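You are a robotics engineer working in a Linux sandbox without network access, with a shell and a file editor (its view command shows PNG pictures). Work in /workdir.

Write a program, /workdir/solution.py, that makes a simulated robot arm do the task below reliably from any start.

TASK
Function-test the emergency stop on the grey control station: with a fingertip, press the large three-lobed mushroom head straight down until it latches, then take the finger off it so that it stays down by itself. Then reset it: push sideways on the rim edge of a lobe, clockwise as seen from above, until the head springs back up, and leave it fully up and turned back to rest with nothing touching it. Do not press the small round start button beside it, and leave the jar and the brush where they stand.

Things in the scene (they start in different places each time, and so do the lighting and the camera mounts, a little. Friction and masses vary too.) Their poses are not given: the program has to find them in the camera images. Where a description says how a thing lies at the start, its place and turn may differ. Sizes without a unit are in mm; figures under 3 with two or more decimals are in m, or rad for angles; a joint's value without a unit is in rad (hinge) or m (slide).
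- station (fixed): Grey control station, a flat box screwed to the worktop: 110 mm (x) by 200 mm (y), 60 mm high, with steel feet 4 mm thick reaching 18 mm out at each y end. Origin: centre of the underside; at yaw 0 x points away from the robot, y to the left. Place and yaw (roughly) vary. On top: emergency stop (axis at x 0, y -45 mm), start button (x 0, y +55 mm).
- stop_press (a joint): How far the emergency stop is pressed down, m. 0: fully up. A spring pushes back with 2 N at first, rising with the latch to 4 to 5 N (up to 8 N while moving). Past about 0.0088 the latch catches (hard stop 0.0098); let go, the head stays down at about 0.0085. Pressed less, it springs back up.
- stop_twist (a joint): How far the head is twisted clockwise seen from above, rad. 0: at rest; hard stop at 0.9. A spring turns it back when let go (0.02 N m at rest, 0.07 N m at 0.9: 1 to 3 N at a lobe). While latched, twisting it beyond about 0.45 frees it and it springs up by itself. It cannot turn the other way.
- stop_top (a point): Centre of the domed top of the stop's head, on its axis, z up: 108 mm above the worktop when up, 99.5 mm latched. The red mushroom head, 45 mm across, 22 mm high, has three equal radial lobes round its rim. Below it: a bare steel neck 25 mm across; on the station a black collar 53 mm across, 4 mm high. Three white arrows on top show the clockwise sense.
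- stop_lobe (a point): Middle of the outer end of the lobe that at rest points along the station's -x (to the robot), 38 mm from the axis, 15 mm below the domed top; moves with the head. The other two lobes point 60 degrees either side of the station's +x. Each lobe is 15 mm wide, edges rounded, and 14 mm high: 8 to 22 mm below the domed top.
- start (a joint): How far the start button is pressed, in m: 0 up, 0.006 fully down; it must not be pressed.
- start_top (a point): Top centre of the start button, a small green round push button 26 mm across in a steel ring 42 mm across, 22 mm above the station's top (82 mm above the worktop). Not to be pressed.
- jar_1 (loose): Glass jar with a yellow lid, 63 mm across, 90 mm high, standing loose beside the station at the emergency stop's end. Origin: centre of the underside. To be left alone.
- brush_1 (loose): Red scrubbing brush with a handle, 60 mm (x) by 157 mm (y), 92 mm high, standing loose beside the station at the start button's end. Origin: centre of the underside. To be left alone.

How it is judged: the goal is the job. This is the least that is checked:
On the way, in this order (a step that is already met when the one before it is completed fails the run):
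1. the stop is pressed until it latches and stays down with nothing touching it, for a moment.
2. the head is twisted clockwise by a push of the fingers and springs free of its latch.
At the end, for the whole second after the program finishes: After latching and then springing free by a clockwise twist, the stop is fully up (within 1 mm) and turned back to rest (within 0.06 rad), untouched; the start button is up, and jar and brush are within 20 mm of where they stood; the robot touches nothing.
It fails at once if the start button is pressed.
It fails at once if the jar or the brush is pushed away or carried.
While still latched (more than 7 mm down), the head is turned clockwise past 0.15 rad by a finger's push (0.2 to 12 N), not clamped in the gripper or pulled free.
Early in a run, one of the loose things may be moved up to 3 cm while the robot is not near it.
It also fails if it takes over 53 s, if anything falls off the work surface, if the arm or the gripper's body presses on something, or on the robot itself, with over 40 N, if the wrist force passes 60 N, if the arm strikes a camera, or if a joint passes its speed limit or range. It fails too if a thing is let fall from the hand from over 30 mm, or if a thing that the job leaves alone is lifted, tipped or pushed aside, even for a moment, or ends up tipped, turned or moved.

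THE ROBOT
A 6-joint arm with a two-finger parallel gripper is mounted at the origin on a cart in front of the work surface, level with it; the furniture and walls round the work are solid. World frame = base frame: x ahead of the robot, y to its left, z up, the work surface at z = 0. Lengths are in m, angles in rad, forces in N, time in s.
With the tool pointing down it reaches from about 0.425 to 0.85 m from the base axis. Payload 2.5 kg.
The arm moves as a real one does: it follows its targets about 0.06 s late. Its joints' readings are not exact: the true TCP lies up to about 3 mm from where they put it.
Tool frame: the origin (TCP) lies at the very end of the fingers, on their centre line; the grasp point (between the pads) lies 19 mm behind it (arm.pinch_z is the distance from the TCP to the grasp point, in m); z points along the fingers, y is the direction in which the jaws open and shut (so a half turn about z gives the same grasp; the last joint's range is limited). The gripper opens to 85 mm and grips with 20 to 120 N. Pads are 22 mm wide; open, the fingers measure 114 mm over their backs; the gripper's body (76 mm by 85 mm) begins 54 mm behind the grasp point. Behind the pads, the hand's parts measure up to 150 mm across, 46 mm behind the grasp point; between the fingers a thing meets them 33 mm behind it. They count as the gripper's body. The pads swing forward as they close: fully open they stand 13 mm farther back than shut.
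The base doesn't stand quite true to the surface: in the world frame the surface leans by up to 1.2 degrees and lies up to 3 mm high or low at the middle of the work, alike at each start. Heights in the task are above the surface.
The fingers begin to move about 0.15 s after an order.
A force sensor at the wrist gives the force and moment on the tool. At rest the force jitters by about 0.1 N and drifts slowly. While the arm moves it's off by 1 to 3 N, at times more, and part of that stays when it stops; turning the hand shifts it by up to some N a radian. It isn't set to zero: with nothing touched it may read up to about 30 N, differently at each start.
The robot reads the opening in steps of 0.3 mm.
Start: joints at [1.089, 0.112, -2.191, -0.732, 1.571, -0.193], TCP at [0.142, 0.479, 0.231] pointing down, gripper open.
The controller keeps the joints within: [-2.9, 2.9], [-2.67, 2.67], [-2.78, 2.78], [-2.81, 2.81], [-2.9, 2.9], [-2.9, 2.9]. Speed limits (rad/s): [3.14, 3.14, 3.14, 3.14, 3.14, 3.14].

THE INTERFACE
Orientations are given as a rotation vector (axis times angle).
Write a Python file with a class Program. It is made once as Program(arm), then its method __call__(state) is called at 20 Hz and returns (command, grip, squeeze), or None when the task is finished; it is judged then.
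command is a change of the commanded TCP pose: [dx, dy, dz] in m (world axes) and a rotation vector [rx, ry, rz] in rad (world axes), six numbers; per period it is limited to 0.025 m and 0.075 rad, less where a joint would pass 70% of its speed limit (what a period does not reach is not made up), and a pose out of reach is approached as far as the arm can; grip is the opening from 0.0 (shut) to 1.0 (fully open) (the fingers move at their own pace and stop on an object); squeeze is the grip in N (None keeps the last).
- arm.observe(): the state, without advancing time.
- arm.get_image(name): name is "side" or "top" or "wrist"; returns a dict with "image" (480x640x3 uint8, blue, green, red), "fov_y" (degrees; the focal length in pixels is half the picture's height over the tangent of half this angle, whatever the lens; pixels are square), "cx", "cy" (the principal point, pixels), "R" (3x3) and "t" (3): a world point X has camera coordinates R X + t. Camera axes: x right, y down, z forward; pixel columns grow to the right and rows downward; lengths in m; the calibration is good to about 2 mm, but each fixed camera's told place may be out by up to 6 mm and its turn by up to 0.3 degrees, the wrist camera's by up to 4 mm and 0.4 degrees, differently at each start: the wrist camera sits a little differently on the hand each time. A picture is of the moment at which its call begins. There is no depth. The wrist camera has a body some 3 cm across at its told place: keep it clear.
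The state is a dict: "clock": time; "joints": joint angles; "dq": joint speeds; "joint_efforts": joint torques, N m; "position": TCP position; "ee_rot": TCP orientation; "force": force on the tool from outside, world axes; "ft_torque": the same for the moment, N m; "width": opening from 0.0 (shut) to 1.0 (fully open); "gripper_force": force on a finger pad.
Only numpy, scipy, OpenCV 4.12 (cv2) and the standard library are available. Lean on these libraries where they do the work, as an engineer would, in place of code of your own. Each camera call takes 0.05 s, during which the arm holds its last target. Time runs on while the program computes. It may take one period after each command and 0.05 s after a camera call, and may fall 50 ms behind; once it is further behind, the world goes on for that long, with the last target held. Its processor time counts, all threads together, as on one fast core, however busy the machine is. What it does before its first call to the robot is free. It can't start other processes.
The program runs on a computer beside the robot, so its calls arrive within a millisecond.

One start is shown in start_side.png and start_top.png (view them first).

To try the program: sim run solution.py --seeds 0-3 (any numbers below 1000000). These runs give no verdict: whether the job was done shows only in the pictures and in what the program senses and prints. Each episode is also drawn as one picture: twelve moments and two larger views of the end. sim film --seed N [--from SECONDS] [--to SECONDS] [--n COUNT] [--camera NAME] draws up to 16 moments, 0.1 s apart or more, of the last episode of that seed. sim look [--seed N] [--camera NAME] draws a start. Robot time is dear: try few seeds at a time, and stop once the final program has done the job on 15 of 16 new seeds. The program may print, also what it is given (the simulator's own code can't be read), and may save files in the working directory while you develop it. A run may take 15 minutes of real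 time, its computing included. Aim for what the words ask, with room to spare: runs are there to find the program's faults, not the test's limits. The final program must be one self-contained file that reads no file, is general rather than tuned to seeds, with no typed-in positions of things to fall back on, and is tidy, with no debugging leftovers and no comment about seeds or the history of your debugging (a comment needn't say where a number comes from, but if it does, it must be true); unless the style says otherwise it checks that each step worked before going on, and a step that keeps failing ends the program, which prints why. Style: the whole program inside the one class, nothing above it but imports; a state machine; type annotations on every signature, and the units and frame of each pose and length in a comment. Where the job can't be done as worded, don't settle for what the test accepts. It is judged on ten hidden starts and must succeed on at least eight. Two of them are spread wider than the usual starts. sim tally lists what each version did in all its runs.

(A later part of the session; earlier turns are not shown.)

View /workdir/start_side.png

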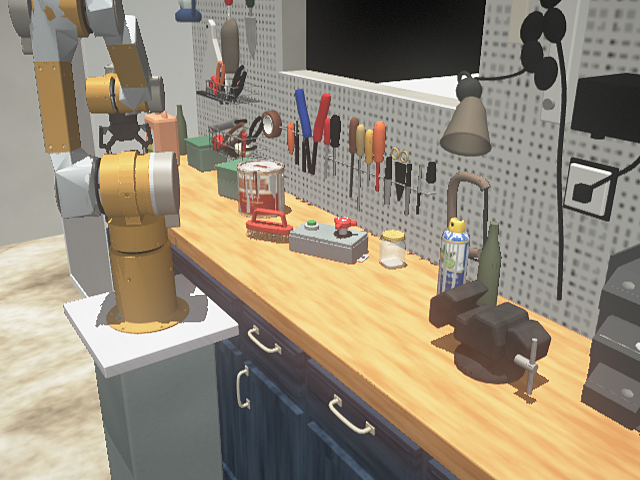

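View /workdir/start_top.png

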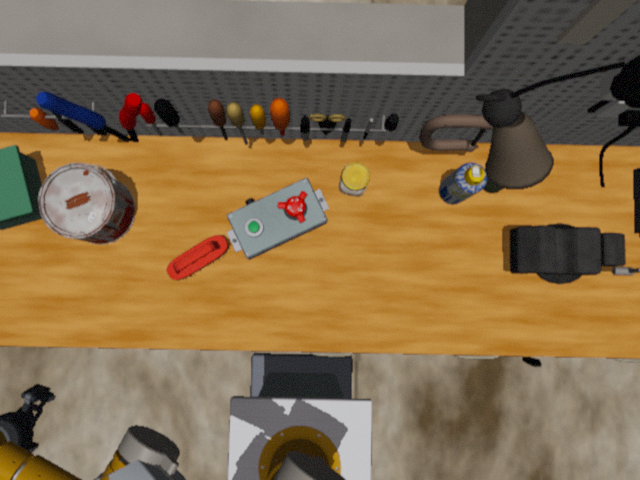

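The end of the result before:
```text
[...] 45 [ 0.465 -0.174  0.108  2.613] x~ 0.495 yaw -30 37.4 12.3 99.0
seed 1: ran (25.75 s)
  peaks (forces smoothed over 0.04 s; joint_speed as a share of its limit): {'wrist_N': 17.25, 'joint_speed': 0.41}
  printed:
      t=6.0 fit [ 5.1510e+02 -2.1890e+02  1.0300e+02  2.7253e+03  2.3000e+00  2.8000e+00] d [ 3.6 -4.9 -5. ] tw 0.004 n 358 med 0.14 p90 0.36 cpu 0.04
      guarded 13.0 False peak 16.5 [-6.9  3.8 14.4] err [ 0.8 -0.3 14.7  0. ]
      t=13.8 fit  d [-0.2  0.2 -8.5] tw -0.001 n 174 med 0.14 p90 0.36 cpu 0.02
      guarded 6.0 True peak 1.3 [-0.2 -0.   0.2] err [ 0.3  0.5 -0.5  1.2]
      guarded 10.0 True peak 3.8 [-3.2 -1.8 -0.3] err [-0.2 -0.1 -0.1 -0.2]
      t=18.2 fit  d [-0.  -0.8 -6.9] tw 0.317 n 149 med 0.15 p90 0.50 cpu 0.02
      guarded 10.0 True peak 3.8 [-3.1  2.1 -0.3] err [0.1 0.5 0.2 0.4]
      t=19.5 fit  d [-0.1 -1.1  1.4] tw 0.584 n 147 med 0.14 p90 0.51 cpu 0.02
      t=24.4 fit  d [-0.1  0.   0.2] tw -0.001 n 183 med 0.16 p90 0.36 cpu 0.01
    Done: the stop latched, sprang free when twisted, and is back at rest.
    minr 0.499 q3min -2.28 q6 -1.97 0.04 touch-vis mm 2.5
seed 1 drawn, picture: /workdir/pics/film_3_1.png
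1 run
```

View /workdir/pics/film_3_1.png

```bash
cd /workdir; sim film --seed 1 --from 15.5 --to 23 --n 12 --camera wrist; sim run dev/dbg.py --seeds 32; sim run dev/dbg.py --seeds 44;  sim run dev/dbg.py --seeds 23; sim run dev/dbg.py --seeds 4
```

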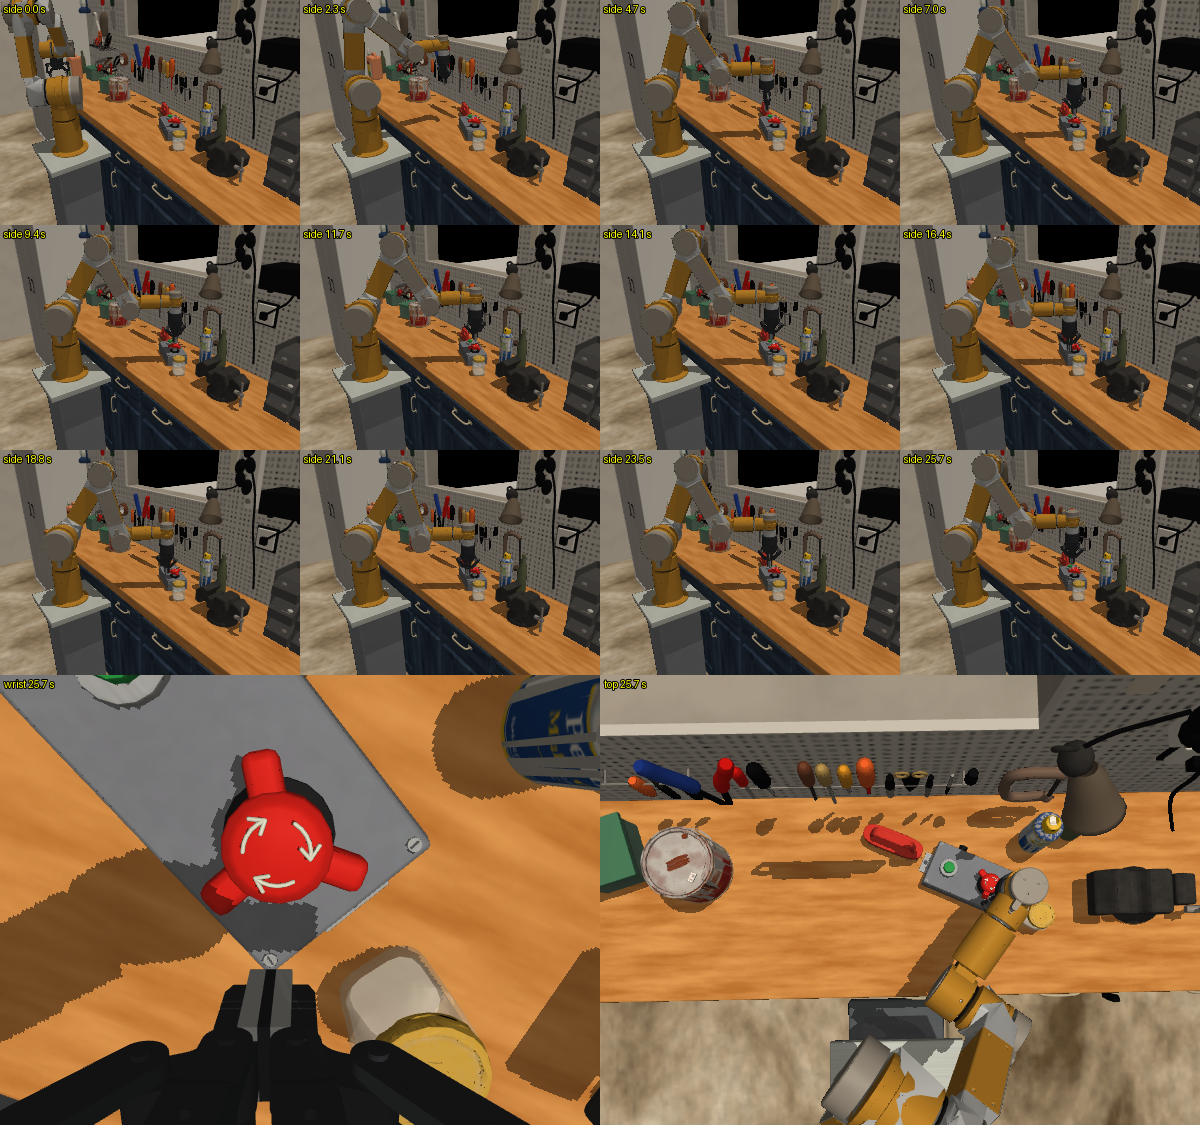

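```text
picture: /workdir/pics/part_0_1.png
seed 32: ran (24.35 s)
  peaks (forces smoothed over 0.04 s; joint_speed as a share of its limit): {'wrist_N': 21.09, 'joint_speed': 0.56}
  printed:
      t=5.1 fit [ 4.4980e+02 -2.4800e+01  1.0660e+02  2.4533e+03  1.0000e-01  3.0000e-01] d [-3.2 -8.4 -1.4] tw 0.004 n 365 med 0.17 p90 0.38 cpu 0.04
      guarded 13.0 False peak 20.7 [-8.6  3.3 18.4] err [ 0.9 -0.1 14.3  0. ]
      t=12.9 fit  d [ 0.1  0.4 -8.2] tw -0.001 n 176 med 0.16 p90 0.39 cpu 0.02
      guarded 6.0 True peak 1.3 [-0.4  0.2 -0.2] err [0.3 0.6 0.1 1.7]
      guarded 10.0 True peak 3.4 [-2.7  2.   0.8] err [-0.4  0.2 -0.1  0.2]
      t=17.1 fit  d [-0.3 -1.1 -6.6] tw 0.305 n 152 med 0.15 p90 0.51 cpu 0.03
      guarded 10.0 True peak 2.6 [ 1.7 -1.6 -0.3] err [ 0.6 -0.8  0.4 -0.6]
      t=18.4 fit  d [-0.5 -1.2  1.4] tw 0.604 n 151 med 0.15 p90 0.56 cpu 0.02
      t=22.9 fit  d [0.2 0.2 0.5] tw 0.000 n 184 med 0.14 p90 0.36 cpu 0.02
    Done: the stop latched, sprang free when twisted, and is back at rest.
    minr 0.404 q3min -2.65 q6 -1.67 0.39 touch-vis mm 2.1
seed 32 drawn, picture: /workdir/pics/film_4_32.png
1 run
seed 44: ran (26.95 s)
  peaks (forces smoothed over 0.04 s; joint_speed as a share of its limit): {'wrist_N': 18.96, 'joint_speed': 0.41}
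  printed:
      t=6.2 fit [ 5.201e+02 -2.429e+02  1.044e+02  3.024e+03  1.400e+00  2.500e+00] d [-6.9  2.8 -3.6] tw 0.013 n 357 med 0.16 p90 0.35 cpu 0.05
      guarded 13.0 False peak 18.2 [-8.3  5.2 15.3] err [ 0.9 -0.4 12.9 -0. ]
      t=14.2 fit  d [-0.   0.  -8.8] tw -0.000 n 177 med 0.15 p90 0.37 cpu 0.02
      guarded 6.0 True peak 1.1 [-0.4  0.   0.6] err [-0.  -0.  -0.4  0.1]
      guarded 10.0 True peak 2.9 [ 0.7 -2.2 -0.8] err [-0.   0.   0.   0.1]
      t=19.1 fit  d [ 0.4 -0.5 -6.9] tw 0.326 n 148 med 0.17 p90 0.52 cpu 0.02
      guarded 10.0 True peak 2.0 [-0.7 -1.3  0.4] err [ 0.   0.2 -0.1  0.2]
      t=20.2 fit  d [ 0.4 -0.9  1.3] tw 0.579 n 150 med 0.15 p90 0.55 cpu 0.02
      t=25.6 fit  d [ 0.1 -0.1 -0.2] tw 0.000 n 185 med 0.16 p90 0.38 cpu 0.01
    Done: the stop latched, sprang free when twisted, and is back at rest.
    minr 0.499 q3min -2.23 q6 -2.0 0.0 touch-vis mm 0.7
seed 44 drawn, picture: /workdir/pics/film_5_44.png
1 run
seed 23: ran (26.65 s)
  peaks (forces smoothed over 0.04 s; joint_speed as a share of its limit): {'wrist_N': 18.84, 'joint_speed': 0.41}
  printed:
      t=5.6 fit [ 6.0420e+02 -3.4300e+01  1.0680e+02  3.0681e+03  1.7000e+00 -7.0000e-01] d [-4.5  5.3 -1.2] tw 0.012 n 365 med 0.15 p90 0.38 cpu 0.06
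      guarded 13.0 False peak 18.0 [-9.5  1.4 15.2] err [ 1.1 -0.1 12.4  0. ]
      t=13.7 fit  d [ 0.  -0.  -8.3] tw -0.001 n 179 med 0.14 p90 0.35 cpu 0.02
      guarded 6.0 True peak 1.4 [ 0.1 -0.  -0. ] err [-0.2 -0.  -0.6  0.4]
      guarded 10.0 True peak 4.6 [-0.5 -4.2  0.4] err [-0.1 -0.2 -0.1 -0.2]
      t=18.6 fit  d [ 0.3 -0.8 -6.7] tw 0.319 n 149 med 0.15 p90 0.50 cpu 0.02
      guarded 10.0 True peak 2.7 [-1.7 -1.3 -1.1] err [-0.1  0.5  0.3  0.4]
      t=19.9 fit  d [ 0.3 -1.2  1.1] tw 0.586 n 149 med 0.16 p90 0.52 cpu 0.02
      t=25.2 fit  d [ 0.1 -0.1  0.1] tw -0.001 n 186 med 0.16 p90 0.39 cpu 0.02
    Done: the stop latched, sprang free when twisted, and is back at rest.
    minr 0.499 q3min -2.2 q6 -1.62 0.41 touch-vis mm 0.2
seed 23 drawn, picture: /workdir/pics/film_6_23.png
1 run
seed 4: ran (23.75 s)
  peaks (forces smoothed over 0.04 s; joint_speed as a share of its limit): {'wrist_N': 20.14, 'joint_speed': 0.41}
  printed:
      t=5.2 fit [ 5.5850e+02  3.5300e+01  1.0140e+02  4.1544e+03 -1.0000e-01  1.0000e-01] d [ 4.2  1.2 -6.6] tw -0.014 n 361 med 0.20 p90 0.39 cpu 0.05
      guarded 13.0 False peak 19.6 [-9.7  2.2 16.8] err [ 1.   0.1 19.1 -0.2]
      t=12.3 fit  d [-0.1  0.  -8.1] tw -0.002 n 177 med 0.17 p90 0.41 cpu 0.02
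      guarded 6.0 True peak 1.2 [0.2 0.2 0.3] err [-0.1  0.2 -0.3  0.3]
      guarded 10.0 True peak 1.8 [-0.4  1.3  1. ] err [-0.1  0.1  0.   0.1]
      t=16.5 fit  d [-0.3 -1.  -6.4] tw 0.306 n 153 med 0.19 p90 0.48 cpu 0.02
      guarded 10.0 True peak 2.1 [ 1.   1.7 -0.3] err [-0.2  0.  -0.2 -0. ]
      t=17.8 fit  d [-0.3 -1.2  1.5] tw 0.569 n 154 med 0.17 p90 0.48 cpu 0.03
      t=22.4 fit  d [-0.  -0.1  0.5] tw -0.000 n 186 med 0.17 p90 0.38 cpu 0.01
    Done: the stop latched, sprang free when twisted, and is back at rest.
    minr 0.499 q3min -2.25 q6 -1.51 0.53 touch-vis mm 6.9
seed 4 drawn, picture: /workdir/pics/film_7_4.png
1 run
```

View /workdir/pics/part_0_1.png

View /workdir/pics/film_4_32.png

View /workdir/pics/film_5_44.png

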